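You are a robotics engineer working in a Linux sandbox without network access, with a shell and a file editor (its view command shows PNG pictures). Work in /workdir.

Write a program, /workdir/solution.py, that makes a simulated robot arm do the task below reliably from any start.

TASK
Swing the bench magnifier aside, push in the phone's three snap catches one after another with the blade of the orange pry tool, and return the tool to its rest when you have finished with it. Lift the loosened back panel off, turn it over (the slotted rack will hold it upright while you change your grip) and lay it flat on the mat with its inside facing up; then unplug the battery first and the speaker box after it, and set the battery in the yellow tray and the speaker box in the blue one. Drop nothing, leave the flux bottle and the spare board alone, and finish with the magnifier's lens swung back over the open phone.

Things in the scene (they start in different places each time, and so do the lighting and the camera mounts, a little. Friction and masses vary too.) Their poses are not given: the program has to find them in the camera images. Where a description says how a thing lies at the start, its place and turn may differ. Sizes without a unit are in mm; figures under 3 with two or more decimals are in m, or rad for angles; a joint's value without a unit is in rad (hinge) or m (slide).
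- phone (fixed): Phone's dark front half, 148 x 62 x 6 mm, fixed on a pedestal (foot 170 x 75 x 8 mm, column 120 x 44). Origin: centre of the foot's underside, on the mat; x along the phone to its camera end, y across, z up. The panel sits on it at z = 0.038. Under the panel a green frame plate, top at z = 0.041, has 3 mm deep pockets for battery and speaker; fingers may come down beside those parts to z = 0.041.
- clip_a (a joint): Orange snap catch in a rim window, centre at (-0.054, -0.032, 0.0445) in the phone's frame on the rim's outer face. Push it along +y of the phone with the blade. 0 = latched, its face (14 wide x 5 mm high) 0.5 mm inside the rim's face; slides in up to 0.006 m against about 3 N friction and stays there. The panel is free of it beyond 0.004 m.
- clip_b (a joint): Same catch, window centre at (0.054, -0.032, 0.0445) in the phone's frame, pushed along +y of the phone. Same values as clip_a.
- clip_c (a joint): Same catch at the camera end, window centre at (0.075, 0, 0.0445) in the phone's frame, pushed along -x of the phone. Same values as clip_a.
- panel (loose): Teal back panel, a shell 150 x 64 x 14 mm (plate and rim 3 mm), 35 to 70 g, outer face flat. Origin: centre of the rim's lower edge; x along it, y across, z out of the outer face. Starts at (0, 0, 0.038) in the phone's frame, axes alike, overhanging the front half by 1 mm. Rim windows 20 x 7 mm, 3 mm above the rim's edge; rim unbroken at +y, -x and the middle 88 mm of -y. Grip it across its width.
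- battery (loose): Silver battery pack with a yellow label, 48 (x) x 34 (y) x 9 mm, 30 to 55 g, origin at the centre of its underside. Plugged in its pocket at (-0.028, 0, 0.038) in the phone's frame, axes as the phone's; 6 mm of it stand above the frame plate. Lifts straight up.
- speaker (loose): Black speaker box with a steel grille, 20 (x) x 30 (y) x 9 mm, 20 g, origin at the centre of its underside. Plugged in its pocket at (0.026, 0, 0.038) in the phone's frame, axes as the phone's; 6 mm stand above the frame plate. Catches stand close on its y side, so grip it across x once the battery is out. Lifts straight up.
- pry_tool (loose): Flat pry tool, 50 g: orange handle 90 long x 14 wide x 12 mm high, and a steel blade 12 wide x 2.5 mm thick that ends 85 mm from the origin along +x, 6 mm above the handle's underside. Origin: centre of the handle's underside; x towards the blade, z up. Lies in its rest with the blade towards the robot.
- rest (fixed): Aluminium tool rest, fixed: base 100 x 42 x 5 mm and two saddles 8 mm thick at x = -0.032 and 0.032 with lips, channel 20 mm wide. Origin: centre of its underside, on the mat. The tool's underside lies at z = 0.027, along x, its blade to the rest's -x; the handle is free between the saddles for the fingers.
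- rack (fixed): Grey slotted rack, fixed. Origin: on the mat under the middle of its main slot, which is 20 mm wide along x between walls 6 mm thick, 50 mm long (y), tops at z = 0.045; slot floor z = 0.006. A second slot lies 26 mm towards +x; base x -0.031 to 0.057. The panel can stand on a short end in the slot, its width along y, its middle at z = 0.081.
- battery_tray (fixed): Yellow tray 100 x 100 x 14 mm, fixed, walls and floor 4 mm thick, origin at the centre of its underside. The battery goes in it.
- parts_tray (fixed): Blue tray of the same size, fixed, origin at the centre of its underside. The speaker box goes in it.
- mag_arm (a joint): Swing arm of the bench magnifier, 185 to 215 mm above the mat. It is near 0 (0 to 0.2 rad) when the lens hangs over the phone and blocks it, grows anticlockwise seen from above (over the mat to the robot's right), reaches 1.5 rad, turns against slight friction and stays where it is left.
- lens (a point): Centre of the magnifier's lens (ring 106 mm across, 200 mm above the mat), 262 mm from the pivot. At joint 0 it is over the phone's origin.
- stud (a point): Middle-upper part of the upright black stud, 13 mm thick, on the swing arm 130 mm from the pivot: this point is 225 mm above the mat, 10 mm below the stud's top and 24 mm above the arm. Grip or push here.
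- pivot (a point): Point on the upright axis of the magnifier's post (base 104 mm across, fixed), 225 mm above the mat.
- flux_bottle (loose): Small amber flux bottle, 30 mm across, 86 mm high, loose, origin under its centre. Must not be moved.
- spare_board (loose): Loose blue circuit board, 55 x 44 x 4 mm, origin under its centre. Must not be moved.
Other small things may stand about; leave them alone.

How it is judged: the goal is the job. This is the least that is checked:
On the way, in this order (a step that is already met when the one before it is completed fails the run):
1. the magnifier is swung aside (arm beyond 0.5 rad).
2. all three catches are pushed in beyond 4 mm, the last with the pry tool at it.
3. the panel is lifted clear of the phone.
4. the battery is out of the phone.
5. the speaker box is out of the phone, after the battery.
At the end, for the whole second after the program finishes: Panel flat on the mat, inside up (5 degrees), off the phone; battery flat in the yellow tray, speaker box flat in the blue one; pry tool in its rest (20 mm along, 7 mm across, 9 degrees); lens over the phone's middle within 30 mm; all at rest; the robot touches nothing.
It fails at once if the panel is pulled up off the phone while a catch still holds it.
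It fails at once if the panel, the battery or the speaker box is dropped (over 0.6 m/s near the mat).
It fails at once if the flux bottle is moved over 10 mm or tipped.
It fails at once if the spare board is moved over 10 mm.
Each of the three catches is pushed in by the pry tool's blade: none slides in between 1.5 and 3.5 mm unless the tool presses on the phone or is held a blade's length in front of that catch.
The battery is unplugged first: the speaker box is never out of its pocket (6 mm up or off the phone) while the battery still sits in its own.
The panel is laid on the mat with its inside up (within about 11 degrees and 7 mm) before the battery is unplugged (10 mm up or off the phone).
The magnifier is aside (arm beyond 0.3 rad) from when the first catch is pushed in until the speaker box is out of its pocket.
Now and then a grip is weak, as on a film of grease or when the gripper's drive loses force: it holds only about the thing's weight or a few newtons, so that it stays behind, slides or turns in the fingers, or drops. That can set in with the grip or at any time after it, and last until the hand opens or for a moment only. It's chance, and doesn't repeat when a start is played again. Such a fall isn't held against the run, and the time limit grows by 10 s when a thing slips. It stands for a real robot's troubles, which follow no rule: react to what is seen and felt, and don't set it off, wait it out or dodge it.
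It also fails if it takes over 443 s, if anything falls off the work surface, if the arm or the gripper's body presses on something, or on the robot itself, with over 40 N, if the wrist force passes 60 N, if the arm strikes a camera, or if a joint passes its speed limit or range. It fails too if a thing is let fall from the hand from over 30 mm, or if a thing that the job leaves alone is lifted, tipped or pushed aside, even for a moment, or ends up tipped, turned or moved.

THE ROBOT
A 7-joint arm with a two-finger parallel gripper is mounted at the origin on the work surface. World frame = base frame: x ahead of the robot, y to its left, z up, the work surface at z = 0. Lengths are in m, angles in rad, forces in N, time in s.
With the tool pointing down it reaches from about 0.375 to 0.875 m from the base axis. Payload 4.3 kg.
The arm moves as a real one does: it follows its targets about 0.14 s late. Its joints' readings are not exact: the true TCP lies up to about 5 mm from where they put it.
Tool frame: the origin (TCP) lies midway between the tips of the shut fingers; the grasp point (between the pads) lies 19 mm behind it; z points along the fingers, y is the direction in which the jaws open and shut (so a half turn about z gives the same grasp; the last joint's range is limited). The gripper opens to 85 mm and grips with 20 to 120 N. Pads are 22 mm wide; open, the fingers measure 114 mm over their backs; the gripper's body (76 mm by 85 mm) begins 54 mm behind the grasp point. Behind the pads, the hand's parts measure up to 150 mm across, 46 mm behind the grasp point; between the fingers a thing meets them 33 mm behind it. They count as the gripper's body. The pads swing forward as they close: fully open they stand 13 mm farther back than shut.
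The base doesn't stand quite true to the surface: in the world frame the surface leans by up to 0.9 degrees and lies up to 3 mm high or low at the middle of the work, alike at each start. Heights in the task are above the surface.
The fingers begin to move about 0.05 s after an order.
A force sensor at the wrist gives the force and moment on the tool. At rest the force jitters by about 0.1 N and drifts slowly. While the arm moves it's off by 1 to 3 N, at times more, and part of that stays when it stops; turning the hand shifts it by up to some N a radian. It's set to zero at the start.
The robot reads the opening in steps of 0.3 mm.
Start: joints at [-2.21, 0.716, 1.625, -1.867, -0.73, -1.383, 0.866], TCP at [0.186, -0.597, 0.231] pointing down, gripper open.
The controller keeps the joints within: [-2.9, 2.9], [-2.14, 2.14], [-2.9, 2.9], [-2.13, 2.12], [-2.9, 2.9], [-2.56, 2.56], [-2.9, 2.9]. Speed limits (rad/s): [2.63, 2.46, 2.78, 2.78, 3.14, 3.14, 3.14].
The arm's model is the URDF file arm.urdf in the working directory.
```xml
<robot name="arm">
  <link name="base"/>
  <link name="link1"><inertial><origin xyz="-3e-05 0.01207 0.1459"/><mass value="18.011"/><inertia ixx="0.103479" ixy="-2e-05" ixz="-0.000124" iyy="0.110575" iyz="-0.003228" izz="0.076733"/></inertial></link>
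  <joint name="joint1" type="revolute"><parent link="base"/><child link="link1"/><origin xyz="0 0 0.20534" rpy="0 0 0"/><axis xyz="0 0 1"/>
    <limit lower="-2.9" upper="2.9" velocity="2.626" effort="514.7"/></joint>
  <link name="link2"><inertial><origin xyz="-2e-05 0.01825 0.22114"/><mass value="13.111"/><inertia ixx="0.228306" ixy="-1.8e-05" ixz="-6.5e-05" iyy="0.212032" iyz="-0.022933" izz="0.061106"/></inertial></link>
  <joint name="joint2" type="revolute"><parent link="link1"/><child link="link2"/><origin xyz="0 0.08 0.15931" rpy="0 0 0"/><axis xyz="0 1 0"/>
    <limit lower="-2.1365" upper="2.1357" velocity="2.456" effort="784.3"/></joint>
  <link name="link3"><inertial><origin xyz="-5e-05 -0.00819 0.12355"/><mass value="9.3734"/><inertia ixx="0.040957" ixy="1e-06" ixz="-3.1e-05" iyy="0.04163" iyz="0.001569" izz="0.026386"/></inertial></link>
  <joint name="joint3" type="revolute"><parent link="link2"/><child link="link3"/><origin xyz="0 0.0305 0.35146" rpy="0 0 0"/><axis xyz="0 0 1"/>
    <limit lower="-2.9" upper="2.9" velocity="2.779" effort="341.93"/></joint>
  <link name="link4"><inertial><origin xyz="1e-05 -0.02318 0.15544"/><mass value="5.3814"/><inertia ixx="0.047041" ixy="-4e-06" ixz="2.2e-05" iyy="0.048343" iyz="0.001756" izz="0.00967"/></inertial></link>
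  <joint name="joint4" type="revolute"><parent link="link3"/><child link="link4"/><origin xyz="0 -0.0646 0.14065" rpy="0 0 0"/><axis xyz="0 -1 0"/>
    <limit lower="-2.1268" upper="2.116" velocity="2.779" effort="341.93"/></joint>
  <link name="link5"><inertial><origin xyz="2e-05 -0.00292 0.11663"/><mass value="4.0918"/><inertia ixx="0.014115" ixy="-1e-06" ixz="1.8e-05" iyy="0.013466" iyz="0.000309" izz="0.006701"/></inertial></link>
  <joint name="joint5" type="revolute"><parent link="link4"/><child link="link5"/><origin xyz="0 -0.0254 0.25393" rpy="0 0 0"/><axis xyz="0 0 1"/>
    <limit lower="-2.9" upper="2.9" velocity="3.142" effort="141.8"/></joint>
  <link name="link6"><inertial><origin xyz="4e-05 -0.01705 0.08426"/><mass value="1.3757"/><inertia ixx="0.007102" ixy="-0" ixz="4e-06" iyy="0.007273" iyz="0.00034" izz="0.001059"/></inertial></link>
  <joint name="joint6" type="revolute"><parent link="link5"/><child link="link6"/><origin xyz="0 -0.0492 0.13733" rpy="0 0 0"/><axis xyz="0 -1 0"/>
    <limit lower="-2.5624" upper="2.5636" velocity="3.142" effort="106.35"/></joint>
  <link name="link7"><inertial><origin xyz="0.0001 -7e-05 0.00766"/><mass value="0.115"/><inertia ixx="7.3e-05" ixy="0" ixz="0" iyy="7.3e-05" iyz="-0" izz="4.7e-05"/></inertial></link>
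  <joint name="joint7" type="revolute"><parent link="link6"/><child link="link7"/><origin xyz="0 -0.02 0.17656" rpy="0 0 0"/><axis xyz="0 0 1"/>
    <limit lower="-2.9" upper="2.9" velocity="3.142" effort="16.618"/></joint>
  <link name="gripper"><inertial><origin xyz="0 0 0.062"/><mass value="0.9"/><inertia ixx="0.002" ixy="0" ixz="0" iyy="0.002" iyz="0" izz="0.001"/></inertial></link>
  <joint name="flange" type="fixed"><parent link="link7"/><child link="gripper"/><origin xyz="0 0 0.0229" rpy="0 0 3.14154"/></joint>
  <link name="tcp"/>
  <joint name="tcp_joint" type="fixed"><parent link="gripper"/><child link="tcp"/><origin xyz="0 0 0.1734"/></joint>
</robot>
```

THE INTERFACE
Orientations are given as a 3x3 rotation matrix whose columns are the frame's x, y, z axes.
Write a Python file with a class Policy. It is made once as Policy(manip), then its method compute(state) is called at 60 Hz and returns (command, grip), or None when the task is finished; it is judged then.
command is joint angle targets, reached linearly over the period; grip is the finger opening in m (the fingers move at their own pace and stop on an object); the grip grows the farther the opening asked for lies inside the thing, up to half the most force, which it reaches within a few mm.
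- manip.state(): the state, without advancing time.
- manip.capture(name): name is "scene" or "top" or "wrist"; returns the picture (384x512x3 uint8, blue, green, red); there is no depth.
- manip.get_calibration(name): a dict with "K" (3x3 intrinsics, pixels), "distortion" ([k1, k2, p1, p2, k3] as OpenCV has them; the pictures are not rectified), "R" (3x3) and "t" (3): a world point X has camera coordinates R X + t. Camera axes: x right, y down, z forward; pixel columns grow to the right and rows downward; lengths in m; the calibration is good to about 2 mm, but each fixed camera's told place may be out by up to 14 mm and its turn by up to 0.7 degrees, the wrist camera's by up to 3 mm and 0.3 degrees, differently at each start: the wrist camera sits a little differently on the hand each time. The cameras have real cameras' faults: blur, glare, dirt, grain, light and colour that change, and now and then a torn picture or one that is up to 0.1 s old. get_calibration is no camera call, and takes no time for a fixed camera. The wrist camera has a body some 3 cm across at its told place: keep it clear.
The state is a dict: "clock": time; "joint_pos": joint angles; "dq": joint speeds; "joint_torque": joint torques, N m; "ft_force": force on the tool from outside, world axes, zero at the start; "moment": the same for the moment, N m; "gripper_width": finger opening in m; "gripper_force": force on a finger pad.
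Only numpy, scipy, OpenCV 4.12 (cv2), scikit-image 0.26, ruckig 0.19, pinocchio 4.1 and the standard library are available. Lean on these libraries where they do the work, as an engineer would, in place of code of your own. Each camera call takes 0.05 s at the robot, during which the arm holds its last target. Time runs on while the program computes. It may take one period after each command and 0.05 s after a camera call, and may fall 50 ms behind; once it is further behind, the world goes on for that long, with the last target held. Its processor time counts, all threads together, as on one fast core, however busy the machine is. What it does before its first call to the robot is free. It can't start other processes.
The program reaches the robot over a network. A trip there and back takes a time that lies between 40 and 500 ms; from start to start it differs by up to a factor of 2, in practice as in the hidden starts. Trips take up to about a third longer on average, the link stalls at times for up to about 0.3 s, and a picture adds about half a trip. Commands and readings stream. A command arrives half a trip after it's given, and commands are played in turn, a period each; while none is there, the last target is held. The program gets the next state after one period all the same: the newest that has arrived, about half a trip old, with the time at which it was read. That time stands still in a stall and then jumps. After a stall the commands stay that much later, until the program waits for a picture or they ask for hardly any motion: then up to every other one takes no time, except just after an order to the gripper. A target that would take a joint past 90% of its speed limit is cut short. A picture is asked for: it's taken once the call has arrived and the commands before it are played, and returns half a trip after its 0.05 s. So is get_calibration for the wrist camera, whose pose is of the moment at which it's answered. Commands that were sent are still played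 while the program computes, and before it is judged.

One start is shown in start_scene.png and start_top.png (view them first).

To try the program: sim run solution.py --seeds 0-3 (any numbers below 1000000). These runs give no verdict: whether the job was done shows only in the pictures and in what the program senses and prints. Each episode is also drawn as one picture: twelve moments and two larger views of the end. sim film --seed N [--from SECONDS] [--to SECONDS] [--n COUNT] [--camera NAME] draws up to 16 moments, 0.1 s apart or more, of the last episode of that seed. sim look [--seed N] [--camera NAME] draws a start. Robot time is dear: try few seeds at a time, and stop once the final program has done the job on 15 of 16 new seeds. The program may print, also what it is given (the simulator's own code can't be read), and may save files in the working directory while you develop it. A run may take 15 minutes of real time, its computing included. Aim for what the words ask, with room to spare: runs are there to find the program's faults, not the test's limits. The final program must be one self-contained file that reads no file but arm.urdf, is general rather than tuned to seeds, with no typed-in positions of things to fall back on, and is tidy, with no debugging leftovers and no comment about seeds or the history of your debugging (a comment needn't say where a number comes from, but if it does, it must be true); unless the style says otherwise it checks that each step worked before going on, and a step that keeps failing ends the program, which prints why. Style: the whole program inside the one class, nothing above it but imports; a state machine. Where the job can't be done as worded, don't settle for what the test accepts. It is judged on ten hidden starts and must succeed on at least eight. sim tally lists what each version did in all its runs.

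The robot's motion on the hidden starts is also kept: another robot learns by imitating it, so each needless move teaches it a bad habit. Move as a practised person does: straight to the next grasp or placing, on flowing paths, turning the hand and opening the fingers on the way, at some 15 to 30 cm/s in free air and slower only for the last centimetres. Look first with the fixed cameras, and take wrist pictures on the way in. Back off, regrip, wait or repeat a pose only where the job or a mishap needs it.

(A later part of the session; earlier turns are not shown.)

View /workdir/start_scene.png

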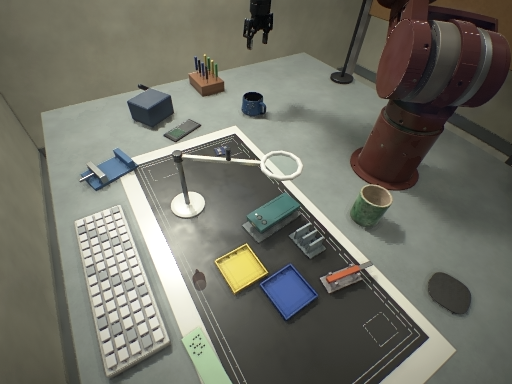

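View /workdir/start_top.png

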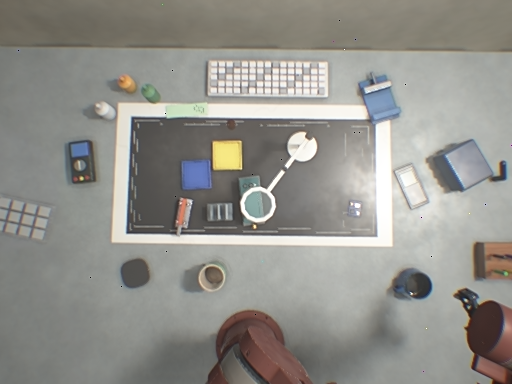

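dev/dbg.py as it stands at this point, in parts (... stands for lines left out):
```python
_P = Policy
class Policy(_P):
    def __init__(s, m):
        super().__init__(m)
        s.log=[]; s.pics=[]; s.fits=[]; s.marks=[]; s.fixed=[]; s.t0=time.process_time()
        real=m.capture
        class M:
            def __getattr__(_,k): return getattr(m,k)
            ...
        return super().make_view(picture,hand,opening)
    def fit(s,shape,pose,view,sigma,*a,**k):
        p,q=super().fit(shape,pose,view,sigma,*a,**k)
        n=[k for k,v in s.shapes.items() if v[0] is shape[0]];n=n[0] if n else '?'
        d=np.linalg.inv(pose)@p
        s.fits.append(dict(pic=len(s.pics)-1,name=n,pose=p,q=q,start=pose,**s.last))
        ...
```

```bash
cd /workdir; cp solution.py dev/v1.py; python - <<'E'
s=open('solution.py').read()
def cut(a,b): return s[s.index(a):s.index(b)]
geometry=cut("    # ------------------------------------------------------------------ geometry","    # ------------------------------------------------------------------ wrist camera")
head='''import cv2
import numpy as np
import pinocchio as pin
from scipy.spatial.transform import Rotation


class Policy:
    """Opens a phone and sorts its parts.

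    A state machine: each state is a generator method that yields once per control period and
    returns the name of the next state. The job runs through

        survey, swing_aside, take_tool, sight_phone, push_catch (three times), return_tool,
        sight_rack, take_panel, rack_panel, regrip_panel, lay_panel,
        take_part and tray_part (twice), swing_back, withdraw

    and a mishap leads to recover and search, which rejoin it where the things' places require.

    Poses are 4x4 matrices in the base frame, with z = 0 on the mat. A "way" is a waypoint of the
    hand: x, y, z, heading (the side that the wrist camera is on), tilt (of the hand towards that
    side), roll, and the angle of joint 3.
    """

    class GiveUp(Exception):
        """The job can't go on."""

    class Mishap(Exception):
        """The hand bumped into something or lost its grip."""

    # The arm.
    PERIOD = 1 / 60
    JOINT_RANGE = np.array([2.9, 2.14, 2.9, 2.12, 2.9, 2.56, 2.9])
    JOINT_SPEED = np.array([2.63, 2.46, 2.78, 2.78, 3.14, 3.14, 3.14])
    SOLVED = [0, 1, 3, 4, 5, 6]
    ELBOW = -1.0  # joint 3: with the elbow out to the left the hand reaches the mat's near edge
    SURFACE = 0.0026  # how high the surface lies by the joint readings, measured by touch
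    FAST, NEAR, FINE = 0.28, 0.12, 0.035  # m/s
    TURN = 1.5  # rad/s
    BUMP = 28.0  # N
    OPEN = 0.085
    SQUEEZE = 0.0014  # about 25 N; a harder grip drives the pads forward on to the thing's support
    FLEX = 0.0004  # how far that grip carries the pads forward
    GAP = 0.0005  # a thing is let go this far above its place, as the arm is very stiff

    # The cameras. Colours are weights of blue, green and red that make a thing stand out.
    WHITE, DARK = (0.2, 0.6, 0.2), (-0.2, -0.6, -0.2)
    TEAL, ORANGE = (0.4, 0.6, -1.0), (-0.7, -0.3, 1.0)
    YELLOW, BLUE = (-1.0, 0.5, 0.5), (1.0, -0.3, -0.7)
    FRINGE = (0.0068, 0.0, -0.0052)  # the wrist lens's colour fringing, as a scale per channel
    CELL = 0.003  # grid of the plan views made from the fixed cameras
    # Edges of one half of the open hand as the wrist camera sees them (tool frame, mm).
    HAND_EDGES = np.array([
        [8.6, 8.9, -72.3, 8.8, 18.1, -72.6], [18.2, 20.0, -86.0, 17.2, 30.1, -73.5],
        [-10.8, 42.7, -35.1, -10.4, 42.7, -15.4], [-8.3, 42.7, -14.7, 6.0, 42.6, -14.6],
        [9.4, 44.1, -15.9, 9.7, 49.3, -16.1], [6.6, 55.6, -23.6, 7.3, 55.4, -42.0],
        [10.1, 74.4, -70.0, 10.1, 71.6, -91.4]]).reshape(-1, 2, 3) / 1000

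    # The job.
    CATCHES = ((-0.054, -0.032, np.pi / 2), (0.054, -0.032, np.pi / 2), (0.075, 0.0, np.pi))
    CATCH_HEIGHT, CATCH_STOP = 0.0445, 0.0065
    BLADE_TIP = (0.085, 0.0, 0.006)
    STUD_RADIUS, ASIDE = 0.13, 1.38
    SEATS = {"panel": 0.0, "battery": -0.028, "speaker": 0.026}  # x on the phone
    TRAYS = {"battery": "yellow tray", "speaker": "blue tray"}
    SIZES = {"tool": (0.09, 0.014, 0.012), "panel": (0.15, 0.064, 0.014),
             "battery": (0.048, 0.034, 0.009), "speaker": (0.02, 0.03, 0.009)}
    TRIES = 5

    def __init__(self, manip):
        cv2.setNumThreads(1)
        self.manip = manip
        self.model = pin.buildModelFromUrdf("arm.urdf")
        self.data = self.model.createData()
        self.tcp = self.model.getFrameId("tcp")
        self.grid_x = np.arange(0.25, 0.93, self.CELL, dtype=np.float32)
        self.grid_y = np.arange(-0.57, 0.6, self.CELL, dtype=np.float32)
        self.linear = np.float32(255 * (np.arange(256) / 255) ** 2.2)
        self.shapes = self.make_shapes()
        self.solids = self.make_solids()
        self.stencils = self.make_stencils()

        self.poses = {}  # where each thing is
        self.surveyed = {}  # where the fixed cameras put it
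        self.sighted = {}  # by how much the wrist camera found that wrong
        self.tool_home = None
        self.catches_left = list(self.CATCHES)
        self.parts_left = list(self.TRAYS)
        self.wanted = None  # the thing being worked on
        self.sure = True  # whether its height is known well enough to move without feeling
        self.held = None  # the thing in the fingers
        self.in_hand = None  # its pose in the tool frame
        self.opening = self.OPEN
        self.leaving = []  # legs that take the hand clear of where it is
        self.failures = {}
        self.enter("survey")

    def compute(self, state):
        self.state = state
        while self.state_name != "done":
            try:
                next(self.steps)
                return self.q, self.opening
            except StopIteration as finished:
                self.enter(finished.value)
            except self.Mishap as mishap:
                self.mishap, self.interrupted = str(mishap), self.state_name
                self.enter("recover")
            except self.GiveUp as reason:
                print(f"Stopped in state {self.state_name}: {reason}")
                break
        return None

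    def enter(self, name):
        self.state_name = name
        if name != "done":
            self.steps = getattr(self, name)()

    def failed(self, what):
        """Counts a failed step; one that keeps failing ends the program."""
        self.failures[what] = self.failures.get(what, 0) + 1
        if self.failures[what] >= self.TRIES:
            raise self.GiveUp(f"{what}, {self.TRIES} times")
        print(f"{self.state['clock']:.1f} s: {what}")

    # ------------------------------------------------------------------ states

    def survey(self):
        """Finds everything with the fixed cameras and calibrates the wrist camera's mount."""
        self.q = np.array(self.state["joint_pos"])
        self.at = self.way(self.hand_pose(self.q))
        self.at[6] = self.q[2]
        self.wrist = self.manip.get_calibration("wrist")
        told = np.eye(4)
        told[:3, :3], told[:3, 3] = self.wrist["R"], self.wrist["t"]
        self.mount = np.linalg.inv(told @ self.frame(z=self.SURFACE) @ self.hand_pose(self.q))
        self.cameras = {name: self.manip.get_calibration(name) for name in ("top", "scene")}
        while not self.find_layout({name: self.manip.capture(name) for name in self.cameras}):
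            self.failed("the fixed cameras don't show all the things")
            yield
        while not self.calibrate_mount(self.manip.capture("wrist")):
            self.failed("the wrist camera doesn't show the fingers")
            yield
        return "swing_aside"

    def swing_aside(self):
        arrived = yield from self.swing(self.ASIDE)
        return "take_tool" if arrived else "swing_aside"

    def take_tool(self):
        """Grips the pry tool, with its tail towards the wrist camera."""
        if self.tool_home is None:
            hover = self.poses["tool"] @ self.frame(0.02, 0, 0.07, np.pi) @ self.hand()
            yield from self.travel(hover, opening=0.04)
            yield from self.sight("tool", span=0.02, turn=0.15)
            self.tool_home = self.poses["rest"] = self.poses["tool"]
        ready = self.in_place("tool")
        yield from self.pick("tool")
        return "sight_phone" if ready else "return_tool"

    def sight_phone(self):
        """Measures the phone, and checks the tool in the hand, on the way to the catches."""
        yield from self.travel(self.poses["phone"] @ self.frame(0, 0.075, 0.1, -np.pi / 2) @ self.hand())
        view = yield from self.sight("phone", span=0.014, turn=0.3)
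        self.check_held(view)
        return "push_catch" if self.sure else "return_tool"

    def push_catch(self):
        """Pushes the next catch in until its stop is felt."""
        x, y, direction = self.catches_left[0]
        miss = f"catch {len(self.CATCHES) - len(self.catches_left) + 1} didn't go in"
        aim = (0, 0, 0.0015, -0.0015, 0)[self.failures.get(miss, 0)]
        window = self.poses["phone"] @ self.frame(x, y, self.CATCH_HEIGHT + aim, direction)
        tip = self.in_hand @ self.frame(*self.BLADE_TIP)
        at_rim, inward = self.way(window @ np.linalg.inv(tip)), np.r_[window[:3, 0], np.zeros(4)]
        standoff = at_rim - 0.016 * inward
        drop = 0.0 if abs(self.wrap(standoff[3] - self.at[3])) < 0.1 and self.at[2] < 0.06 else 0.02
        yield from self.travel(self.pose(standoff), (at_rim - 0.003 * inward, self.FINE), drop=drop)
        depth = yield from self.press(at_rim, inward)
        self.leaving = [(standoff, self.NEAR / 2)]
        if depth is None or depth < self.CATCH_STOP - 0.0015:
            self.failed(miss)
            return "return_tool"
        self.catches_left.pop(0)
        return "push_catch" if self.catches_left else "return_tool"

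    def return_tool(self):
        """Lays the tool in its rest: when it's finished with, or to take a fresh grip."""
        yield from self.carry(self.tool_home, 0.035)
        yield from self.set_down(self.tool_home, 0.04)
        if not self.sure or self.catches_left:
            return "search"
        return "sight_rack"

    def sight_rack(self):
        self.wanted = None
        x, y = self.poses["rack"][:2, 3]
        aside = np.clip((self.at[1] + self.poses["phone"][1, 3]) / 2 - y, -0.04, 0.04)
        yield from self.travel(self.frame(x - 0.05, y + aside, 0.11) @ self.hand(), opening=self.OPEN)
        yield from self.sight("rack", span=0.012, turn=0.15)
        return "take_panel"

    def take_panel(self):
        """Grips the panel across its width, with the hand tilted for the turn to come."""
        self.wanted = "panel"
        grasp, from_inside = self.plan_panel_grasp()
        yield from self.approach(grasp, self.OPEN, 0.09 if self.standing(self.poses["panel"]) else 0.035)
        yield from self.grip("panel", self.SIZES["panel"][1])
        return "lay_panel" if from_inside else "rack_panel"

    def rack_panel(self):
        """Stands the panel in the rack and measures how it leans there."""
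        options = self.slots(self.in_hand)
        if options:
            yield from self.carry(options[0][1], 0.065)
        if not self.sure:
            options = self.slots(self.in_hand)
        if not options:
            self.failed("the panel is held so that it can't go in the rack")
            return "lay_panel"
        yield from self.set_down(options[0][1], self.OPEN, entry=0.047)
        view = yield from self.look()
        if self.measure_standing(view):
            return "regrip_panel"
        self.failed("the panel isn't standing in the rack")
        return "search"

    def regrip_panel(self):
        """Swings the open hand over the standing panel and grips it from its inner side."""
        start, end = self.at, self.way(self.panel_grasp(self.poses["panel"], self.at[3], np.pi / 4))
        arc = [start + s * (end - start) + 0.05 * np.sin(np.pi * s) ** 0.7 * np.eye(7)[2] for s in np.arange(1, 8) / 8]
        self.leaving = []
        yield from self.move(*[(way, self.NEAR) for way in arc], (end, self.NEAR / 2))
        yield from self.grip("panel", self.SIZES["panel"][1])
        return "lay_panel"

    def lay_panel(self):
        """Lays the panel on the mat, on the face that is turned away from the hand."""
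        spot = self.plan_laying()
        yield from self.carry(spot, 0.04)
        if not self.sure and not self.room_to_lay(spot, 0.008):
            spot = self.plan_laying()
            yield from self.carry(spot, 0.04)
        yield from self.set_down(spot, 0.08)
        view = yield from self.look()
        pose, quality = self.fit(self.shapes["panel"], self.poses["panel"], view, self.LEVEL)
        if quality > 0.6 and self.inside_up(pose, view):
            self.poses["panel"] = pose
        return "take_part" if quality > 0.6 and self.in_place("panel") else "search"

    def take_part(self):
        yield from self.pick(self.parts_left[0])
        return "tray_part"

    def tray_part(self):
        name = self.parts_left[0]
        tray = self.TRAYS[name]
        quarters = sorted(np.arange(4) * np.pi / 2, key=lambda a: abs(self.wrap(
            self.yaw(self.poses[tray]) + a - self.yaw(self.pose(self.at) @ self.in_hand))))
        offsets = [self.frame(z=0.004, yaw=a) for a in quarters]
        offset = next((o for o in offsets if self.reachable(self.poses[tray] @ o @ np.linalg.inv(self.in_hand))), offsets[0])
        view = yield from self.carry(self.poses[tray] @ offset, 0.035)
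        self.locate(tray, view, span=0.012, turn=0.12)
        yield from self.set_down(self.poses[tray] @ offset, self.opening + 0.012)
        if not self.sure:
            return "search"
        return self.next_part()

    def next_part(self):
        self.parts_left.pop(0)
        return "take_part" if self.parts_left else "swing_back"

    def swing_back(self):
        self.wanted = None
        arrived = yield from self.swing(0.0)
        return "withdraw" if arrived else "swing_back"

    def withdraw(self):
        yield from self.move(*self.leaving)
        yield from self.settle()
        return "done"

    def recover(self):
        """After a mishap: goes on if the thing is still in the hand, else looks for it."""
        self.failed(self.mishap)
        yield from self.settle()
        self.leaving = self.rise(0.03)
        if self.held and not self.empty_handed():
            self.sure = False
            return "return_tool" if self.held == "tool" else self.interrupted
        if self.held:
            self.held, self.opening = None, min(self.opening + 0.02, self.OPEN)
        return "search" if self.wanted else self.interrupted

    def search(self):
        """Finds the wanted thing with the wrist camera and picks the job up from where it lies."""
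        name = self.wanted
        tall = name == "panel" and self.standing(self.poses[name])
        if tall and self.at[2] < 0.18:
            self.leaving = self.rise(0.18 - self.at[2])
        for offset in ((0, 0), (0, 0.13), (0, -0.13), (0.11, 0), (-0.11, 0)):
            view = yield from self.look_at(self.poses[name][:2, 3] + offset, 0.2 if tall else 0.15)
            pose = self.find(name, view)
            if pose is not None:
                self.poses[name] = pose
                if not self.standing(pose):
                    view = yield from self.look_at(pose[:2, 3], max(pose[2, 3] + 0.06, 0.11 if name == "panel" else 0.08))
                if self.measure_found(name, view):
                    break
        else:
            raise self.GiveUp(f"the {name} can't be found")
        if name == "tool":
            return "sight_rack" if self.in_place(name) and not self.catches_left else "take_tool"
        if name == "panel":
            return "take_part" if self.in_place(name) else "take_panel"
        return self.next_part() if self.in_place(name) else "take_part"

    # ------------------------------------------------------------------ actions

    def swing(self, angle):
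        """Turns the magnifier to a joint angle, its stud loose between the fingers; True if it got there."""
        def at_stud(direction, z):
            pivot = self.poses["magnifier"][:2, 3]
            return self.frame(*pivot, z, direction) @ self.frame(self.STUD_RADIUS, yaw=np.pi) @ self.hand()

        yield from self.travel(at_stud(self.yaw(self.poses["magnifier"]), 0.275), opening=0.05)
        view = yield from self.sight("magnifier", span=0.026, turn=0.05)
        if "phone" not in self.sighted:
            self.locate("phone", view, span=0.012, turn=0.3)
        start = self.yaw(self.poses["magnifier"])
        x, y = self.poses["phone"][:2, 3] - self.poses["magnifier"][:2, 3]
        end = start + self.wrap(np.arctan2(y, x) + angle - start)
        yield from self.move((at_stud(start, 0.25), self.NEAR), (at_stud(start, 0.215), self.NEAR),
                             opening=(0.8, 0.0155), blend=0.3)
        yield from self.wait(0.2)
        yield from self.move(*[(at_stud(a, 0.215), 0.15) for a in np.linspace(start, end, 15)[1:]], blend=0.6)
        yield from self.wait(0.15)
        self.opening, self.leaving = 0.05, self.rise(0.045)
        self.poses["magnifier"] = self.frame(*self.poses["magnifier"][:3, 3], end)
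        yield from self.sight("magnifier", span=0.002, turn=0.08)
        if abs(self.wrap(self.yaw(self.poses["magnifier"]) - end)) < 0.06:
            return True
        self.failed("the magnifier didn't go where it was swung")
        return False

    def press(self, at_rim, inward):
        """Feeds the blade in, slowly near the catch's stop; the depth at which it's stopped, or None."""
        sent, rest = (self.at - at_rim) @ inward, -self.state["ft_force"] @ inward[:3]
        while sent < self.CATCH_STOP + 0.003:
            sent += (0.009 if sent < self.CATCH_STOP - 0.0003 else 0.0018) * self.PERIOD
            yield from self.step_to(at_rim + sent * inward)
            depth = (self.hand_pose(self.state["joint_pos"])[:3, 3] - at_rim[:3]) @ inward[:3]
            force = -self.state["ft_force"] @ inward[:3]
            if depth < -0.002:
                rest += 0.2 * (force - rest)
            elif force - rest > 6:
                yield from self.step_to(at_rim + (depth - 0.0005) * inward)
                return depth
        return None

    def pick(self, name):
        self.wanted = name
        grasp, width = self.plan_grasp(name)
        yield from self.approach(grasp, width + (0.02 if name == "tool" else 0.012), 0.03)
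        yield from self.grip(name, width)

    def approach(self, grasp, opening, height):
        """Comes down on a grasp from a height above it."""
        yield from self.travel(self.frame(z=height) @ grasp, *self.descent(grasp), opening=opening)
        if not self.sure:
            yield from self.feel_down(0.005, 0.0015)

    def grip(self, name, width):
        """Closes the fingers on a thing until they hold it."""
        self.opening = width - self.SQUEEZE
        for _ in range(5):
            still, last = 0, self.state["clock"]
            while still < 0.15 and self.state["gripper_force"] < 15:
                yield
                if self.state["gripper_width"] < self.opening + self.SQUEEZE + 0.0006:
                    still += self.state["clock"] - last
                else:
                    still += (self.state["clock"] - last) / 15
                last = self.state["clock"]
            if self.state["gripper_force"] > 12:
                break
            self.opening -= 0.0008
            yield from self.wait(0.4)
        else:
            self.opening = min(width + 0.014, self.OPEN)
            raise self.Mishap(f"the fingers got no grip on the {name}")
        self.held, self.picked_from = name, self.poses[name]
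        self.in_hand = self.frame(z=self.FLEX) @ np.linalg.inv(self.hand_pose(self.state["joint_pos"])) @ self.poses[name]
        self.in_hand[1, 3] -= self.apply(self.in_hand, [0, 0, self.SIZES[name][2] / 2])[1]
        clear = 0.06 if self.standing(self.poses[name]) else 0.03
        self.leaving = self.rise(0.008, self.FINE) + self.rise(clear)

    def empty_handed(self):
        return self.state["gripper_force"] < 0.6 and self.state["gripper_width"] < self.opening + 0.0005

    def carry(self, spot, height):
        """Brings the held thing over a spot and checks there that it hasn't slipped."""
        yield from self.travel(self.frame(z=height) @ spot @ np.linalg.inv(self.in_hand))
        view = yield from self.look()
        self.check_held(view)
        return view

    def set_down(self, spot, opening, entry=0.02):
        """Lowers the held thing on to a spot, lined up with it from the entry height, and lets go."""
        place = self.frame(z=self.GAP) @ spot @ np.linalg.inv(self.in_hand)
        legs = [(self.frame(z=entry + (0 if self.sure else 0.015)) @ place, self.NEAR * 0.7)]
        yield from self.move(*legs, *self.descent(place), blend=0.4)
        if self.sure:
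            yield from self.wait(0.2)
        else:
            yield from self.feel_down(0.01, 0.0003)
        self.poses[self.held], self.held = spot, None
        self.opening += self.SQUEEZE + 0.0006
        yield from self.wait(0.12)
        self.opening, self.leaving = opening, self.rise(0.03)
        yield from self.wait(0.1)

    def feel_down(self, reach, back):
        """Creeps down by up to reach; on touching, stops that far back."""
        yield from self.settle()
        yield from self.wait(0.2)
        down, rest = -np.eye(7)[2], self.state["ft_force"][2]
        floor = self.at[2] - reach
        while self.at[2] > floor:
            yield from self.step_to(self.at + 0.0013 * self.PERIOD * down)
            if self.state["ft_force"][2] - rest > 2:
                height = self.hand_pose(self.state["joint_pos"])[2, 3]
                yield from self.step_to(self.at + (self.at[2] - height - back) * down)
                yield from self.wait(0.3)
                return

    def look(self):
        """A wrist picture, taken once the arm is still."""
        yield from self.settle()
        picture = self.manip.capture("wrist")
        self.state = self.manip.state()
        if self.held and self.empty_handed():
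            self.drop_held()
        return self.make_view(picture, self.hand_pose(self.state["joint_pos"]), self.state["gripper_width"])

    def look_at(self, place, height):
        """A wrist picture from above a place, from whichever side there is room."""
        boxes = self.obstacles()
        for z in (height, 0.27):
            for turn in np.radians([0, -45, 45, -90, 90, -135, 135, 180]):
                hand = self.frame(*place, z, self.at[3] + turn) @ self.frame(-0.055) @ self.hand()
                if self.clearance([self.way(hand)], boxes, self.OPEN).min() > 0.015 and self.reachable(hand):
                    yield from self.travel(hand, opening=self.OPEN)
                    return (yield from self.look())
        return (yield from self.look())

    def sight(self, name, span, turn):
        while True:
            view = yield from self.look()
            if self.locate(name, view, span, turn):
                return view
            self.failed(f"the wrist camera doesn't find the {name}")
            span, turn = span + 0.01, turn + 0.1

    def drop_held(self):
        self.poses[self.held] = self.hand_pose(self.state["joint_pos"]) @ self.in_hand
        raise self.Mishap(f"the {self.held} slipped out of the fingers")

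    # ------------------------------------------------------------------ planning

    def in_place(self, name):
        """Whether a thing lies where the job wants it in the end."""
        pose = self.poses[name]
        if name == "tool":
            off = np.linalg.inv(self.tool_home) @ pose
            return (abs(off[:3, 3]) < (0.009, 0.004, 0.002)).all() and off[0, 0] > 0.995
        if name == "panel":
            (x0, x1, y0, y1), (x, y, z) = self.mat, pose[:3, 3]
            return pose[2, 2] < -0.999 and z < 0.016 and x0 + 0.03 < x < x1 - 0.03 and y0 + 0.03 < y < y1 - 0.03
        off = np.linalg.inv(self.poses[self.TRAYS[name]]) @ pose
        return (abs(off[:3, 3]) < (0.04, 0.04, 0.006)).all() and off[2, 2] > 0.998

    @staticmethod
    def standing(pose):
        return abs(pose[2, 0]) > 0.8

    def plan_grasp(self, name):
        """A grasp from above on the tool or a part, as deep as there is room for: (pose, width)."""
        length, width, _ = self.SIZES[name]
        across_y, across_x = [(0, width), (np.pi, width)], [(np.pi / 2, length), (-np.pi / 2, length)]
        groups = {"tool": (across_y[1:], across_y[:1]), "battery": (across_y, across_x), "speaker": (across_x, across_y)}
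        boxes = self.obstacles(without=name)
        for depth in (-0.002, 0.002, 0.0042, 0.006)[name != "tool":]:
            for group in groups[name]:
                grasps = [(self.poses[name] @ self.frame(0.003 * (name == "tool"), 0, depth - self.setback(w), turn)
                           @ self.hand(), w) for turn, w in group]
                for grasp, w in sorted(grasps, key=lambda g: abs(self.way(g[0])[3] - self.at[3])):
                    tips = [[x, side * (w / 2 + y), z - self.setback(w)] for x in (-0.011, 0, 0.011)
                            for side in (-1, 1) for y in (0.001, 0.007, 0.014) for z in (0, -0.01)]
                    if (self.distance(self.apply(grasp, tips), boxes).min() > 0.001
                            and self.clearance([self.way(grasp)], boxes).min() > 0 and self.reachable(grasp)):
                        return grasp, w
        raise self.GiveUp(f"there is no room to grip the {name}")

    def panel_grasp(self, panel, heading, tilt):
        """The hand across the panel's middle, the fingertips 11 mm into its 14 mm thickness."""
        across = panel[:3, 1] * np.sign(panel[:3, 1] @ [np.sin(heading), -np.cos(heading), 0])
        grasp = self.hand(0, np.arctan2(across[0], -across[1]), -np.arcsin(across[2]))
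        grasp = grasp @ self.nudge(np.eye(4), [0, 0, 0, 0, -tilt, 0])
        inward = panel[:3, 2] * np.sign(panel[:3, 2] @ grasp[:3, 2])
        corner = 0.011 * abs(grasp[:3, 0] @ inward)
        tips = self.apply(panel, [0, 0, 0.007]) + (0.004 - corner) * inward
        grasp[:3, 3] = tips + self.setback(self.SIZES["panel"][1]) * grasp[:3, 2]
        return grasp

    def plan_panel_grasp(self):
        """The roomiest grasp from which the panel can go on: (pose, whether it's from the inner side)."""
        panel, boxes = self.poses["panel"], self.obstacles(without="panel")
        along = np.arctan2(panel[0, 1], -panel[1, 1])
        options = []
        for heading in (along, along + np.pi):
            for tilt in (-0.8, -0.4, 0, 0.3, 0.5, 0.65, 0.8):
                grasp = self.panel_grasp(panel, heading, tilt)
                in_hand = np.linalg.inv(grasp) @ panel
                from_inside = in_hand[2, 2] > 0.6
                from_outside = in_hand[2, 2] < -0.6 and in_hand[0, 2] < -0.4
                if not (from_inside or from_outside) or not self.reachable(grasp):
                    continue
                way = self.way(grasp)
                merit = min(self.clearance([way], boxes).min(), 0.025) - 0.002 * abs(way[3] - self.at[3])
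                if from_inside:
                    options.append((merit + 0.02 - 0.01 * abs(in_hand[0, 2] - 0.3), len(options), grasp, True))
                else:
                    options += [(min(merit, m), len(options), grasp, False) for m, _ in self.slots(in_hand)[:1]]
        if not options:
            raise self.GiveUp("the panel lies so that it can't be gripped and turned over")
        return max(options)[2:]

    def slots(self, in_hand):
        """Poses in the rack for a panel held so, the roomiest first: [(merit, pose)]."""
        rack, boxes = self.poses["rack"], self.obstacles(without="panel")
        options = []
        for side in (1, -1):
            slot = np.eye(4)
            slot[:3, 0], slot[:3, 2] = (0, 0, -np.sign(in_hand[2, 0])), side * rack[:3, 0]
            slot[:3, 1] = np.cross(slot[:3, 2], slot[:3, 0])
            slot[:3, 3] = self.apply(rack, [side * (0.013 - 0.007), 0, 0.081])
            hand = slot @ np.linalg.inv(in_hand)
            ways = [self.way(hand), self.way(self.panel_grasp(slot, self.way(hand)[3], np.pi / 4))]
            if -1.3 < ways[0][4] < -0.2:
                path = self.solve([(way, self.FAST) for way in ways], step=0.06, margin=0.12)
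                room = self.clearance(ways, boxes).min()
                if path is not None and room > 0:
                    options.append((min(room, 0.025) - 0.002 * path[1][-1], slot))
        return sorted(options, key=lambda option: -option[0])

    def plan_laying(self):
        """The nearest clear place on the mat for the held panel."""
        (x0, x1, y0, y1), boxes = self.mat, self.obstacles()
        x, y = (a.ravel() for a in np.meshgrid(np.arange(x0, x1, 0.015), np.arange(y0, y1, 0.015)))
        ahead, up = np.sign(self.in_hand[0, 0]), -np.sign(self.in_hand[2, 2])
        flat = self.frame(z=0.014 * (up < 0)) @ np.diag([ahead, ahead * up, up, 1])
        footprint = np.array([[a, b, 0.007] for a in np.linspace(-0.075, 0.075, 6) for b in (-0.032, 0, 0.032)]
                             + [[a, b, 0.007] for a in (-0.015, 0.015) for b in (-0.058, 0.058)])
        spots, costs = [], []
        for turn in np.radians(np.arange(-150, 181, 30)):
            turned = self.frame(yaw=self.at[3] + turn) @ flat
            dx, dy = abs(self.apply(turned, footprint)[:, :2]).max(0) + 0.015
            fits = (x > x0 + dx) & (x < x1 - dx) & (y > y0 + dy) & (y < y1 - dy)
            spots.append(np.tile(turned, (fits.sum(), 1, 1)))
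            spots[-1][:, :2, 3] = np.c_[x[fits], y[fits]]
            costs.append(np.hypot(x[fits] - self.at[0], y[fits] - self.at[1]) + 0.08 * abs(turn))
        spots = np.concatenate(spots)[np.concatenate(costs).argsort()]
        for margin in (0.022, 0.012):
            for batch in np.array_split(spots, len(spots) // 150):
                points = np.einsum("nij,pj->npi", batch[:, :3, :3], footprint) + batch[:, None, :3, 3]
                for spot in batch[self.distance(points, boxes).min(1) > margin]:
                    if self.room_to_lay(spot, margin - 0.005, boxes):
                        return spot
        raise self.GiveUp("there is no clear place on the mat for the panel")

    def room_to_lay(self, spot, margin, boxes=None):
        place = spot @ np.linalg.inv(self.in_hand)
        ways = [self.way(self.frame(z=z) @ place) for z in (0.1, 0.05, 0)]
        return (self.clearance(ways, boxes or self.obstacles(), self.OPEN).min() > margin
                and self.solve([(way, self.FAST) for way in ways], step=0.06, margin=0.12) is not None)

    def reachable(self, hand):
        return self.solve([(self.way(self.frame(z=z) @ hand), self.FAST) for z in (0.04, 0)], step=0.06, margin=0.12) is not None

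    @staticmethod
    def make_solids():
        """Per thing, boxes that enclose it: [(size, centre)] in mm."""
        def shell(a, b, height, wall, floor):
            return ([((a, b, wall), (0, 0, floor))]
                    + [((a, wall, height), (0, s * (b - wall) / 2, height / 2)) for s in (-1, 1)]
                    + [((wall, b, height), (s * (a - wall) / 2, 0, height / 2)) for s in (-1, 1)])

        return {
            "phone": [((170, 75, 8), (0, 0, 4)), ((148, 62, 41), (0, 0, 20.5)), ((16, 16, 25), (-85, 0, 12))],
            "panel": shell(150, 64, 14, 3, 12.5),
            "battery": [((48, 34, 9), (0, 0, 4.5))],
            "speaker": [((20, 30, 9), (0, 0, 4.5))],
            "tool": [((130, 14, 12), (20, 0, 6))],
            "rest": [((110, 42, 5), (0, 0, -24.5))] + [((10, 34, 34), (x, 0, -10)) for x in (-32, 32)],
            "rack": [((88, 60, 6), (0, 0, 3)), ((58, 50, 45), (0, 0, 22.5))],
            "yellow tray": shell(100, 100, 14, 4, 2),
            "blue tray": shell(100, 100, 14, 4, 2),
            "bottle": [((40, 40, 90), (0, 0, 45))],
            "board": [((70, 70, 6), (0, 0, 3))],
            "magnifier": [((104, 104, 14), (0, 0, 7)), ((30, 30, 220), (0, 0, 110)), ((210, 16, 20), (105, 0, 195)),
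                          ((14, 14, 35), (130, 0, 218)), ((106, 106, 20), (262, 0, 200))]}

    def obstacles(self, without=None):
        """Boxes round everything but the held thing: (inverse poses, half sizes)."""
        boxes = [(pose @ self.frame(*np.divide(centre, 1000)), np.divide(size, 2000))
                 for name, pose in self.poses.items() if name not in (self.held, without)
                 for size, centre in self.solids[name]]
        x0, x1, y0, y1 = self.mat
        for x, y in ((x0 - 1.055, 0), (x1 + 1.055, 0), (0, y0 - 1.055), (0, y1 + 1.055)):
            boxes.append((self.frame(x, y), (1, 1, 0.115)))  # whatever stands round the mat
        scene = self.cameras["scene"]
        boxes.append((self.frame(*-scene["R"].T @ scene["t"]), (0.05, 0.05, 0.05)))
        return np.linalg.inv([pose for pose, _ in boxes]), np.array([half for _, half in boxes])

    @staticmethod
    def distance(points, boxes):
        """From each point to the nearest box; negative inside one."""
        inverse, half = boxes
        flat = np.float32(points.reshape(-1, 3))
        gaps = [abs(flat @ np.float32(inverse[:, k, :3].T) + np.float32(inverse[:, k, 3])) - np.float32(half[:, k])
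                for k in range(3)]
        inside = np.minimum(np.maximum(np.maximum(gaps[0], gaps[1]), gaps[2]), 0)
        return (np.sqrt(sum(np.maximum(gap, 0) ** 2 for gap in gaps)) + inside).min(1).reshape(points.shape[:-1])

    def clearance(self, ways, boxes, opening=None):
        """For each way, the room round the hand and wrist; given an opening, also round the fingers and their load."""
        balls = [(0, 0, -0.11, 0.042), (0, 0, -0.15, 0.045), (0, 0, -0.21, 0.045), (0, 0, -0.27, 0.05),
                 (0, 0, -0.373, 0.115), (0.084, 0.008, -0.143, 0.022), (0, 0.05, -0.08, 0.022), (0, -0.05, -0.08, 0.022)]
        if opening is not None:
            balls += [(0, side * (opening / 2 + y), z - self.setback(opening), r)
                      for side in (-1, 1) for y, z, r in ((0.004, -0.01, 0.012), (0.012, -0.04, 0.018))]
            if self.held:
                a, b, c = np.divide(self.SIZES[self.held], 2)
                ahead = self.BLADE_TIP[0] if self.held == "tool" else a
                balls += [(*self.apply(self.in_hand, [x, y, c]), c)
                          for x in np.linspace(c - a, ahead - c, 6) for y in (c - b, b - c)]
        balls, ways = np.array(balls), np.array(ways)
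        turns = Rotation.from_euler("ZYX", ways[:, 3:6] + [0, 0, np.pi]).as_matrix()
        points = np.einsum("nij,pj->npi", turns, balls[:, :3]) + ways[:, None, :3]
        return (self.distance(points, boxes) - balls[:, 3]).min(1)

    def route(self, start, end, opening):
        """Ways between two others: the lowest arc that clears the things in between."""
        boxes, up = self.obstacles(), np.eye(7)[2]
        need = min(0.022, self.clearance([start, end], boxes, opening).min() - 0.002)
        arcs = [[]]
        for top in min(start[2], end[2]) + np.arange(0.02, 0.3, 0.02):
            for shares in ((0.33, 0.67), (0.15, 0.85), (0, 1)):
                arc = [start + s * (end - start) for s in shares]
                arcs.append([way + max(top - way[2], 0) * up for way in arc])
        best = None
        for arc in arcs:
            corners = [start, *arc, end]
            ways = np.vstack([np.linspace(a, b, 2 + int(self.length(b - a) / 0.02)) for a, b in zip(corners, corners[1:])])
            room = self.clearance(ways, boxes, opening).min()
            if best is None or room > best[0] + 0.001:
                best = room, arc
            if room >= need:
                break
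        return best[1]

    def rise(self, height, speed=NEAR):
        return [(self.at + height * np.eye(7)[2], speed)]

    def descent(self, goal):
        """Legs that come straight down on a hand pose, or to 5 mm above it when its height is unsure."""
        goal = self.frame(z=0 if self.sure else 0.005) @ goal
        return [(self.frame(z=0.007) @ goal, self.NEAR * 0.7 if self.sure else self.FINE), (goal, self.FINE * 0.8)]

    # ------------------------------------------------------------------ motion

    def travel(self, goal, *then, drop=0.0, opening=None):
        """One flowing move: clear of here, across to a hand pose (down by drop at the end), and on by more legs."""
        start = self.leaving[-1][0] if self.leaving else self.at
        end = self.way(self.frame(z=drop) @ goal)
        arc = self.route(start, end, max(self.opening, opening or 0))
        legs = self.leaving + [(way, self.FAST) for way in (*arc, end)] + [(goal, self.NEAR)] * (drop > 0)
        self.leaving = []
        yield from self.move(*legs, *then, opening=opening and (0.25, opening))

    def move(self, *legs, opening=None, blend=0.45):
        """Runs through the legs (pose or way, speed) with rounded corners, watching force and grip.

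        opening: (share of the move's time, finger opening ordered then).
        """
        legs = [(self.way(goal) if np.ndim(goal) == 2 else goal, speed) for goal, speed in legs]
        path = self.solve(legs)
        if path is None:
            raise self.GiveUp(f"the arm can't reach {np.round(legs[-1][0][:3], 3)}")
        knots, times = path
        n = round(blend / self.PERIOD)
        window = np.hanning(n + 2)[1:-1]
        clock = np.arange(2 - n, times[-1] / self.PERIOD + n) * self.PERIOD
        track = np.array([np.convolve(np.interp(clock, times, k), window / window.sum(), "valid") for k in knots.T]).T
        limit = max(self.BUMP, np.linalg.norm(self.state["ft_force"]) + 10)
        for tick, row in enumerate(track):
            if opening and tick >= opening[0] * (len(track) - 1):
                self.opening = opening[1]
            self.q, self.at = row[:7], row[7:]
            yield
            if np.linalg.norm(self.state["ft_force"]) > limit:
                yield from self.back_off(track[:tick + 1])
                raise self.Mishap(f"the hand bumped into something in state {self.state_name}")
            if self.held and self.empty_handed():
                reading = self.state
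                for index in tick + np.cumsum(np.linspace(1, 0, 18)):
                    row = np.array([np.interp(index, np.arange(len(track)), column) for column in track.T])
                    self.q, self.at = row[:7], row[7:]
                    yield
                self.state = reading
                self.drop_held()

    def back_off(self, track):
        """Retraces a track to 10 mm short of where the hand was stopped."""
        stopped = np.linalg.norm(track[:, :7] - self.state["joint_pos"], axis=1).argmin()
        behind = np.flatnonzero(np.linalg.norm(track[:stopped + 1, 7:10] - track[stopped, 7:10], axis=1) > 0.01)
        start, end = track[-1], track[behind[-1] if len(behind) else 0]
        ticks = 8 + int(abs(end - start)[:7].max() / self.PERIOD)
        for s in np.sin(np.arange(1, ticks + 1) / ticks * np.pi / 2):
            self.q, self.at = np.split(start + s * (end - start), 2)
            yield

    def step_to(self, way):
        q = self.inverse(self.q, way)
        if q is None:
            raise self.GiveUp(f"the arm can't reach {np.round(way[:3], 3)}")
        self.q, self.at = q, way
        yield
        if self.held and self.empty_handed():
            self.drop_held()

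    def solve(self, legs, step=0.015, margin=0.03):
        """Rows of joint angles and way, and their times, along straight legs from here; or None."""
        q, at = self.q, self.at
        knots, times = [np.r_[q, at]], [0.0]
        for way, speed in legs:
            delta = way - at
            count = 1 + int(self.length(delta) / step)
            least = max(np.linalg.norm(delta[:3]) / speed, np.linalg.norm(delta[3:6]) / self.TURN, 1e-3) / count
            for between in np.linspace(at, way, count + 1)[1:]:
                before, q = q, self.inverse(q, between)
                if q is None or (abs(q) > self.JOINT_RANGE - 0.03).any():
                    return None
                times.append(times[-1] + max(least, (abs(q - before) / self.JOINT_SPEED).max() / 0.6))
                knots.append(np.concatenate([q, between]))
            if (abs(q) > self.JOINT_RANGE - margin).any():
                return None
            at = way
        return np.array(knots), np.array(times)

    def inverse(self, q, way):
        """The joint angles near q that put the hand at a way, or None."""
        position, turn = way[:3] + (0, 0, self.SURFACE), pin.rpy.rpyToMatrix(way[5] + np.pi, way[4], way[3])
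        q = q.copy()
        q[2] = way[6]
        for _ in range(12):
            J = pin.computeFrameJacobian(self.model, self.data, q, self.tcp, pin.LOCAL_WORLD_ALIGNED)
            now = self.data.oMf[self.tcp]
            error = np.concatenate([position - now.translation, pin.log3(turn @ now.rotation.T)])
            change = np.linalg.solve(J[:, self.SOLVED], error)
            size = abs(change).max()
            q[self.SOLVED] += change * min(1, 0.4 / (size + 1e-12))
            if size < 0.003:
                return q
        return None

    def wait(self, seconds):
        for _ in range(round(seconds / self.PERIOD)):
            yield

    def settle(self):
        """Waits until the readings show the arm at its target."""
        for _ in range(120):
            if abs(self.state["joint_pos"] - self.q).max() < 0.008 and abs(self.state["dq"]).max() < 0.05:
                return
            yield

'''
geometry=geometry.replace('''    def box(size, centre):
        """Corners of a box given in mm."""
        return (np.array(np.meshgrid(*[[-0.5, 0.5]] * 3)).reshape(3, -1).T * size + centre) / 1000
''','''    def box(size, centre, bevel=0.0):
        """Corners of a box given in mm, its edges cut off by bevel."""
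        signs = np.array(np.meshgrid(*[[-1, 1]] * 3)).reshape(3, -1).T
        corners = [signs * (np.divide(size, 2) - bevel * (1 - axis)) for axis in np.eye(3)[:3 if bevel else 1]]
        return (np.vstack(corners) + centre) / 1000
''').replace('''        found["rest"] = found["tool"]
        found["tool"] = found["tool"] @ self.frame(z=0.027)
''','''        found["tool"] = found["rest"] = found["tool"] @ self.frame(z=0.027)
''').replace('''        self.poses = dict(self.surveyed)
''','''        self.poses = dict(self.surveyed)
        self.seat_parts()
''')
tail=s[s.index("    # ------------------------------------------------------------------ wrist camera"):]
def tcut(a,b): return tail[tail.index(a):tail.index(b)]
tail=tail.replace(tcut('            "phone": [(self.box','    def make_view'),'''            "phone": [(self.box((150, 64, 14), (0, 0, 45), 0.6), self.TEAL)],
            "panel": [(self.box((150, 64, 14), (0, 0, 7), 0.6), self.TEAL)],
            "tool": [(self.box((90, 14, 12), (0, 0, 6), 1.2), self.ORANGE)],
            "battery": [(self.box((28, 24, 0), (0, 0, 9.2)), self.YELLOW), (self.box((48, 34, 0), (0, 0, 9)), self.WHITE)],
            "speaker": [(self.box((10, 18, 0), (0, 0, 9.2)), self.WHITE), (self.box((20, 30, 9), (0, 0, 4.5), 1), self.DARK)],
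            "yellow tray": [(self.box((100, 100, 14), (0, 0, 7)), self.YELLOW)],
            "blue tray": [(self.box((100, 100, 14), (0, 0, 7)), self.BLUE)],
            "rack": [(self.box((6, 50, 0), (x, 0, 45)), self.WHITE) for x in (-26, 0, 26)]
            + [(self.box((88, 60, 6), (0, 0, 3)), self.WHITE)]}

''')
tail=tail.replace(tcut('    def locate(','    @staticmethod\n    def sample'),'''    def locate(self, name, view, span, turn):
        """Measures a thing that stands level near where it is expected; False if it isn't seen."""
        shape, expected = self.shapes[name], self.poses[name]
        turned = self.turned(expected, (0, 0, 1), expected[:3, 3], turn, 0.0035 / abs(np.vstack(
            [corners.reshape(-1, 3) for corners, _ in shape])[:, :2]).max())
        pose, quality = self.fit(shape, self.sweep(shape, view, turned, np.eye(3)[:2], span)[0], view, self.LEVEL)
        if quality < 0.45:
            return False
        self.poses[name] = self.frame(*pose[:2, 3], expected[2, 3], self.yaw(pose))
        # What the fixed cameras got wrong here, they got wrong nearby too.
        self.sighted[name] = (pose - self.surveyed[name])[:2, 3]
        for other in self.surveyed.keys() - self.sighted.keys():
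            weights = [(np.linalg.norm((self.surveyed[other] - self.surveyed[n])[:2, 3]) + 0.05) ** -2 for n in self.sighted]
            self.poses[other] = self.frame(*np.average(list(self.sighted.values()), 0, weights)) @ self.surveyed[other]
        if self.catches_left:
            self.seat_parts()
        return True

    def seat_parts(self):
        for name, x in self.SEATS.items():
            self.poses[name] = self.poses["phone"] @ self.frame(x, 0, 0.038)

    def check_held(self, view):
        """Sees whether the held thing has slid or turned between the pads, and if so notes how."""
        name, hand = self.held, view["hand"]
        shape, expected = self.shapes[name], hand @ self.in_hand
        if name == "tool":
            view = {**view, "open": np.full_like(view["open"], 255)}  # the handle shows between the fingers
        sigma = (0.003, 0.0005, 0.003, 0.003, 0.04, 0.005)
        _, as_gripped = self.fit(shape, expected, view, (0.0005, 0.0005, 0.0004, 0.002, 0.004, 0.005), own=True)
        if as_gripped > 0.9:
            return
        pads = self.apply(hand, [0, 0, -0.005 - self.setback(self.opening)])
        length = self.SIZES[name][0]
        turned = self.turned(expected, hand[:3, 1], pads, 0.6, 0.005 / max(length, 0.06))
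        starts = self.sweep(shape, view, turned, hand[:3, ::2].T[:2], min(length / 4, 0.024))[:2]
        pose, quality = max((self.fit(shape, start, view, sigma, own=True) for start in (expected, *starts)),
                            key=lambda result: result[1])
        corners = self.box(np.multiply(self.SIZES[name], 1000), (0, 0, 0))
        moved = np.linalg.norm(self.apply(pose - expected, corners), axis=1).max()
        if quality > max(as_gripped + 0.12, 0.5) and moved > 0.0015:
            self.in_hand, self.sure = np.linalg.inv(hand) @ pose, False
            self.failed(f"the {name} shifted in the fingers")
        elif as_gripped < 0.3:
            self.sure = False

    def measure_standing(self, view):
        """Measures the panel where it stands in the rack; False if it doesn't."""
        view = {**view, "open": view["open"].copy()}
        walls = self.apply(self.poses["rack"], self.box((60, 70, 50), (0, 0, 25)))
        cv2.fillConvexPoly(view["open"], cv2.convexHull(np.int32(self.project(view, walls))), 0)
        panel = self.poses["panel"]
        to_foot = self.frame(-0.075 * np.sign(panel[2, 0]), 0, 0.007)
        shape = [(self.apply(np.linalg.inv(to_foot), corners), colour) for corners, colour in self.shapes["panel"]]
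        foot = panel @ to_foot
        starts = self.sweep(shape, view, self.turned(foot, foot[:3, 1], foot[:3, 3], 0.2, 0.01), foot[:3, 1:2].T, 0.012)
        pose, quality = self.fit(shape, starts[0], view, (0.0006, 0.004, 0.001, 0.03, 0.1, 0.01), own=True)
        if quality > 0.55:
            self.poses["panel"], self.sure = pose @ np.linalg.inv(to_foot), True
        return quality > 0.55

    def inside_up(self, panel, view):
        """Whether the panel shows the copper sheet of its inside."""
        points = np.array(np.meshgrid(np.linspace(-0.035, 0.035, 15), [-0.01, 0, 0.01], [0.007])).reshape(3, -1).T
        light = self.sample(view["image"], self.project(view, self.apply(panel, points))[None])[0]
        return np.mean(light @ self.ORANGE > 0.1 * light.mean(1)) > 0.2

    def find(self, name, view):
        """Searches a wrist picture for a thing that may lie anywhere; its rough pose, or None."""
        shape, last = self.shapes[name], self.poses[name]
        pose, quality = self.fit(shape, self.picked_from, view, self.LEVEL)
        results = [(pose, quality + 0.1)]
        if quality < 0.85:
            x, y = self.apply(view["hand"], [0.045, 0, 0])[:2]
            step = 0.005 / np.hypot(*self.SIZES[name][:2]) * 2
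            for z in (0.002, 0.04):
                turned = self.turned(self.frame(x, y, z, self.yaw(last)), (0, 0, 1), (x, y, z), np.pi / 2, step)
                for start in self.sweep(shape, view, turned, np.eye(3)[:2], 0.12, 0.003)[:3]:
                    results += [self.fit(shape, start, view, self.LOOSE, own=True, reaches=reaches)
                                for reaches in (self.REACHES, (20, 14, 10, 8) + self.REACHES)]
        if name == "panel":
            for side in (1, -1):
                slot = np.eye(4)
                slot[:3, 2] = self.poses["rack"][:3, 0] * (1 if last[:3, 2] @ self.poses["rack"][:3, 0] > 0 else -1)
                slot[:3, 0] = 0, 0, 1
                slot[:3, 1] = np.cross(slot[:3, 2], slot[:3, 0])
                slot[:3, 3] = self.apply(self.poses["rack"], [side * 0.013, 0, 0.081]) - 0.007 * slot[:3, 2]
                self.poses[name] = slot
                if self.measure_standing(view):
                    results.append((self.poses[name], 0.9))
            self.poses[name] = last
        pose, quality = max(results, key=lambda result: result[1])
        return pose if quality > 0.55 else None

    def measure_found(self, name, view):
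        """Measures a found thing from close by, and how it lies; False if it isn't there after all."""
        shape, pose = self.shapes[name], self.poses[name]
        if self.standing(pose):
            return name == "panel"
        if pose[2, 2] < 0:
            pose = pose @ self.frame(z=self.SIZES[name][2]) @ np.diag([1, -1, -1, 1])
        start = self.sweep(shape, view, [pose], np.eye(3)[:2], 0.01)[0]
        pose, quality = self.fit(shape, start, view, self.LOOSE, own=True)
        levels = {self.support(name, pose), self.tool_home[2, 3] if name == "tool" else 0.038}
        level = min(levels, key=lambda z: abs(z - pose[2, 3]))
        flat, flat_quality = self.fit(shape, self.frame(*pose[:2, 3], level, self.yaw(pose)), view, self.LEVEL)
        self.sure = abs(level - pose[2, 3]) < 0.008 and flat_quality > max(quality - 0.08, 0.5)
        if self.sure:
            pose = self.frame(*flat[:2, 3], level, self.yaw(flat))
        elif quality < 0.5:
            return False
        if name == "panel" and self.inside_up(pose, view):
            pose = pose @ self.frame(z=self.SIZES[name][2]) @ np.diag([1, -1, -1, 1])
        if name == "tool":
            ends = pose, pose @ self.frame(yaw=np.pi)
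            at_home = np.linalg.norm((pose - self.tool_home)[:3, 3]) < 0.02
            pose = max(ends, key=lambda end: end[:3, 0] @ self.tool_home[:3, 0] if at_home else self.blade_edges(end, view))
        self.poses[name] = pose
        return True

    def support(self, name, pose):
        """The height at which a thing would lie flat there."""
        a, b, _ = np.multiply(self.SIZES[name], 0.45)
        under = self.apply(pose, [[x, y, 0] for x in np.linspace(-a, a, 5) for y in (-b, 0, b)]) * [1, 1, 0]
        heights = np.arange(0.06, 0, -0.001) - 0.0005
        blocked = self.distance(under + heights[:, None, None] * [0, 0, 1], self.obstacles(without=name)).min(1) < 0
        return heights[blocked.argmax()] + 0.0005 if blocked.any() else 0.0

    def blade_edges(self, tool, view):
        """How strong the edges are where the tool's blade should be."""
        blade = [(self.box((36, 12, 0), (67, 0, 7)), self.WHITE)]
        points, normals, _ = self.outline(blade, tool, view, 2)
        uv = self.project(view, points)
        strengths = [self.find_edges(view, uv, normals, np.tile(c, (len(uv), 1)), 2)[1] for c in (self.WHITE, self.DARK)]
        return np.median(np.maximum(*strengths))

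    def turned(self, pose, axis, centre, span, step):
        """A pose turned about a line by steps of up to span either way."""
        count = int(span / step + 0.5)
        about = self.frame(*centre)
        return [self.nudge(about, np.r_[0, 0, 0, np.multiply(axis, k * step)]) @ np.linalg.inv(about) @ pose
                for k in range(-count, count + 1)]

''')
tail=tail.replace(tcut('    def sweep(','    def fit('),'''    def sweep(self, shape, view, poses, axes, span, step=0.002):
        """Shifts each pose along the axes to where its outline lies on the most edges; the best first."""
        steps = np.arange(-round(span / step), round(span / step) + 1) * step
        shifts = np.float32(np.array(np.meshgrid(*[steps] * len(axes))).reshape(len(axes), -1).T @ axes)
        soft = cv2.GaussianBlur(cv2.sqrt(255 * view["image"]), (0, 0), 1.3)
        slopes = {}
        for colour in {colour for _, colour in shape}:
            plane = cv2.transform(soft, np.float32([colour]))
            gx, gy = (cv2.Sobel(plane, -1, dx, 1 - dx, scale=1 / 8) for dx in (1, 0))
            scale = (view["open"] > 0) / (cv2.magnitude(gx, gy) + 2)
            slopes[colour] = gx * scale, gy * scale
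        results = []
        for pose in poses:
            points, normals, parts = self.outline(shape, pose, view, 8, most=70)
            uv, normals = self.project(view, np.float32(points) + shifts[:, None]), np.float32(normals)
            score = np.zeros(len(shifts))
            for part in np.unique(parts):
                mine = parts == part
                slope = sum(self.sample(g, uv[:, mine]) * n for g, n in zip(slopes[shape[part][1]], normals[mine].T))
                score += (np.minimum(slope, 0) ** 2).sum(1) / len(points)
            results.append((score.max(), self.frame(*shifts[score.argmax()]) @ pose))
        return [pose for _, pose in sorted(results, key=lambda result: -result[0])]

''')
tail=tail.replace("def outline(self, shape, pose, view, spacing):","def outline(self, shape, pose, view, spacing, most=300):").replace("s = np.arange(spacing / 2, total[-1], max(spacing, total[-1] / 400))","count = int(np.clip(total[-1] / spacing, 8, most))\n            s = (np.arange(count) + 0.5) * total[-1] / count")
tail=tail.replace("prior=None, own=False):","prior=None, own=False, reaches=REACHES):").replace("for reach in (6, 4, 3, 2.5, 2.5):","for reach in reaches:")
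head=head.replace('''    # Edges of one half''','''    REACHES = (6, 4, 3, 2.5, 2.5)  # pixels within which a fit looks for edges, round by round
    LEVEL = (0.02, 0.02, 0.0003, 0.001, 0.001, 0.2)  # freedom of a thing that stands level
    LOOSE = (0.02, 0.02, 0.015, 0.15, 0.15, 0.2)  # and of one that has fallen
    # Edges of one half''')
open('solution.py','w').write(head+geometry+tail)
d=open('dev/dbg.py').read()
d=d.replace("        super().__init__(m)\n        s.log=[]; s.pics=[]; s.fits=[]; s.marks=[]; s.fixed=[]; s.t0=time.process_time()\n","        s.log=[]; s.pics=[]; s.fits=[]; s.marks=[]; s.fixed=[]; s.state={'clock':0}\n        super().__init__(m)\n")
d=d.replace("if v[0] is shape[0]]","if v[0] is shape[0]] or ['standing']")
open('dev/dbg.py','w').write(d)
E
dev/go.sh 3 1
```

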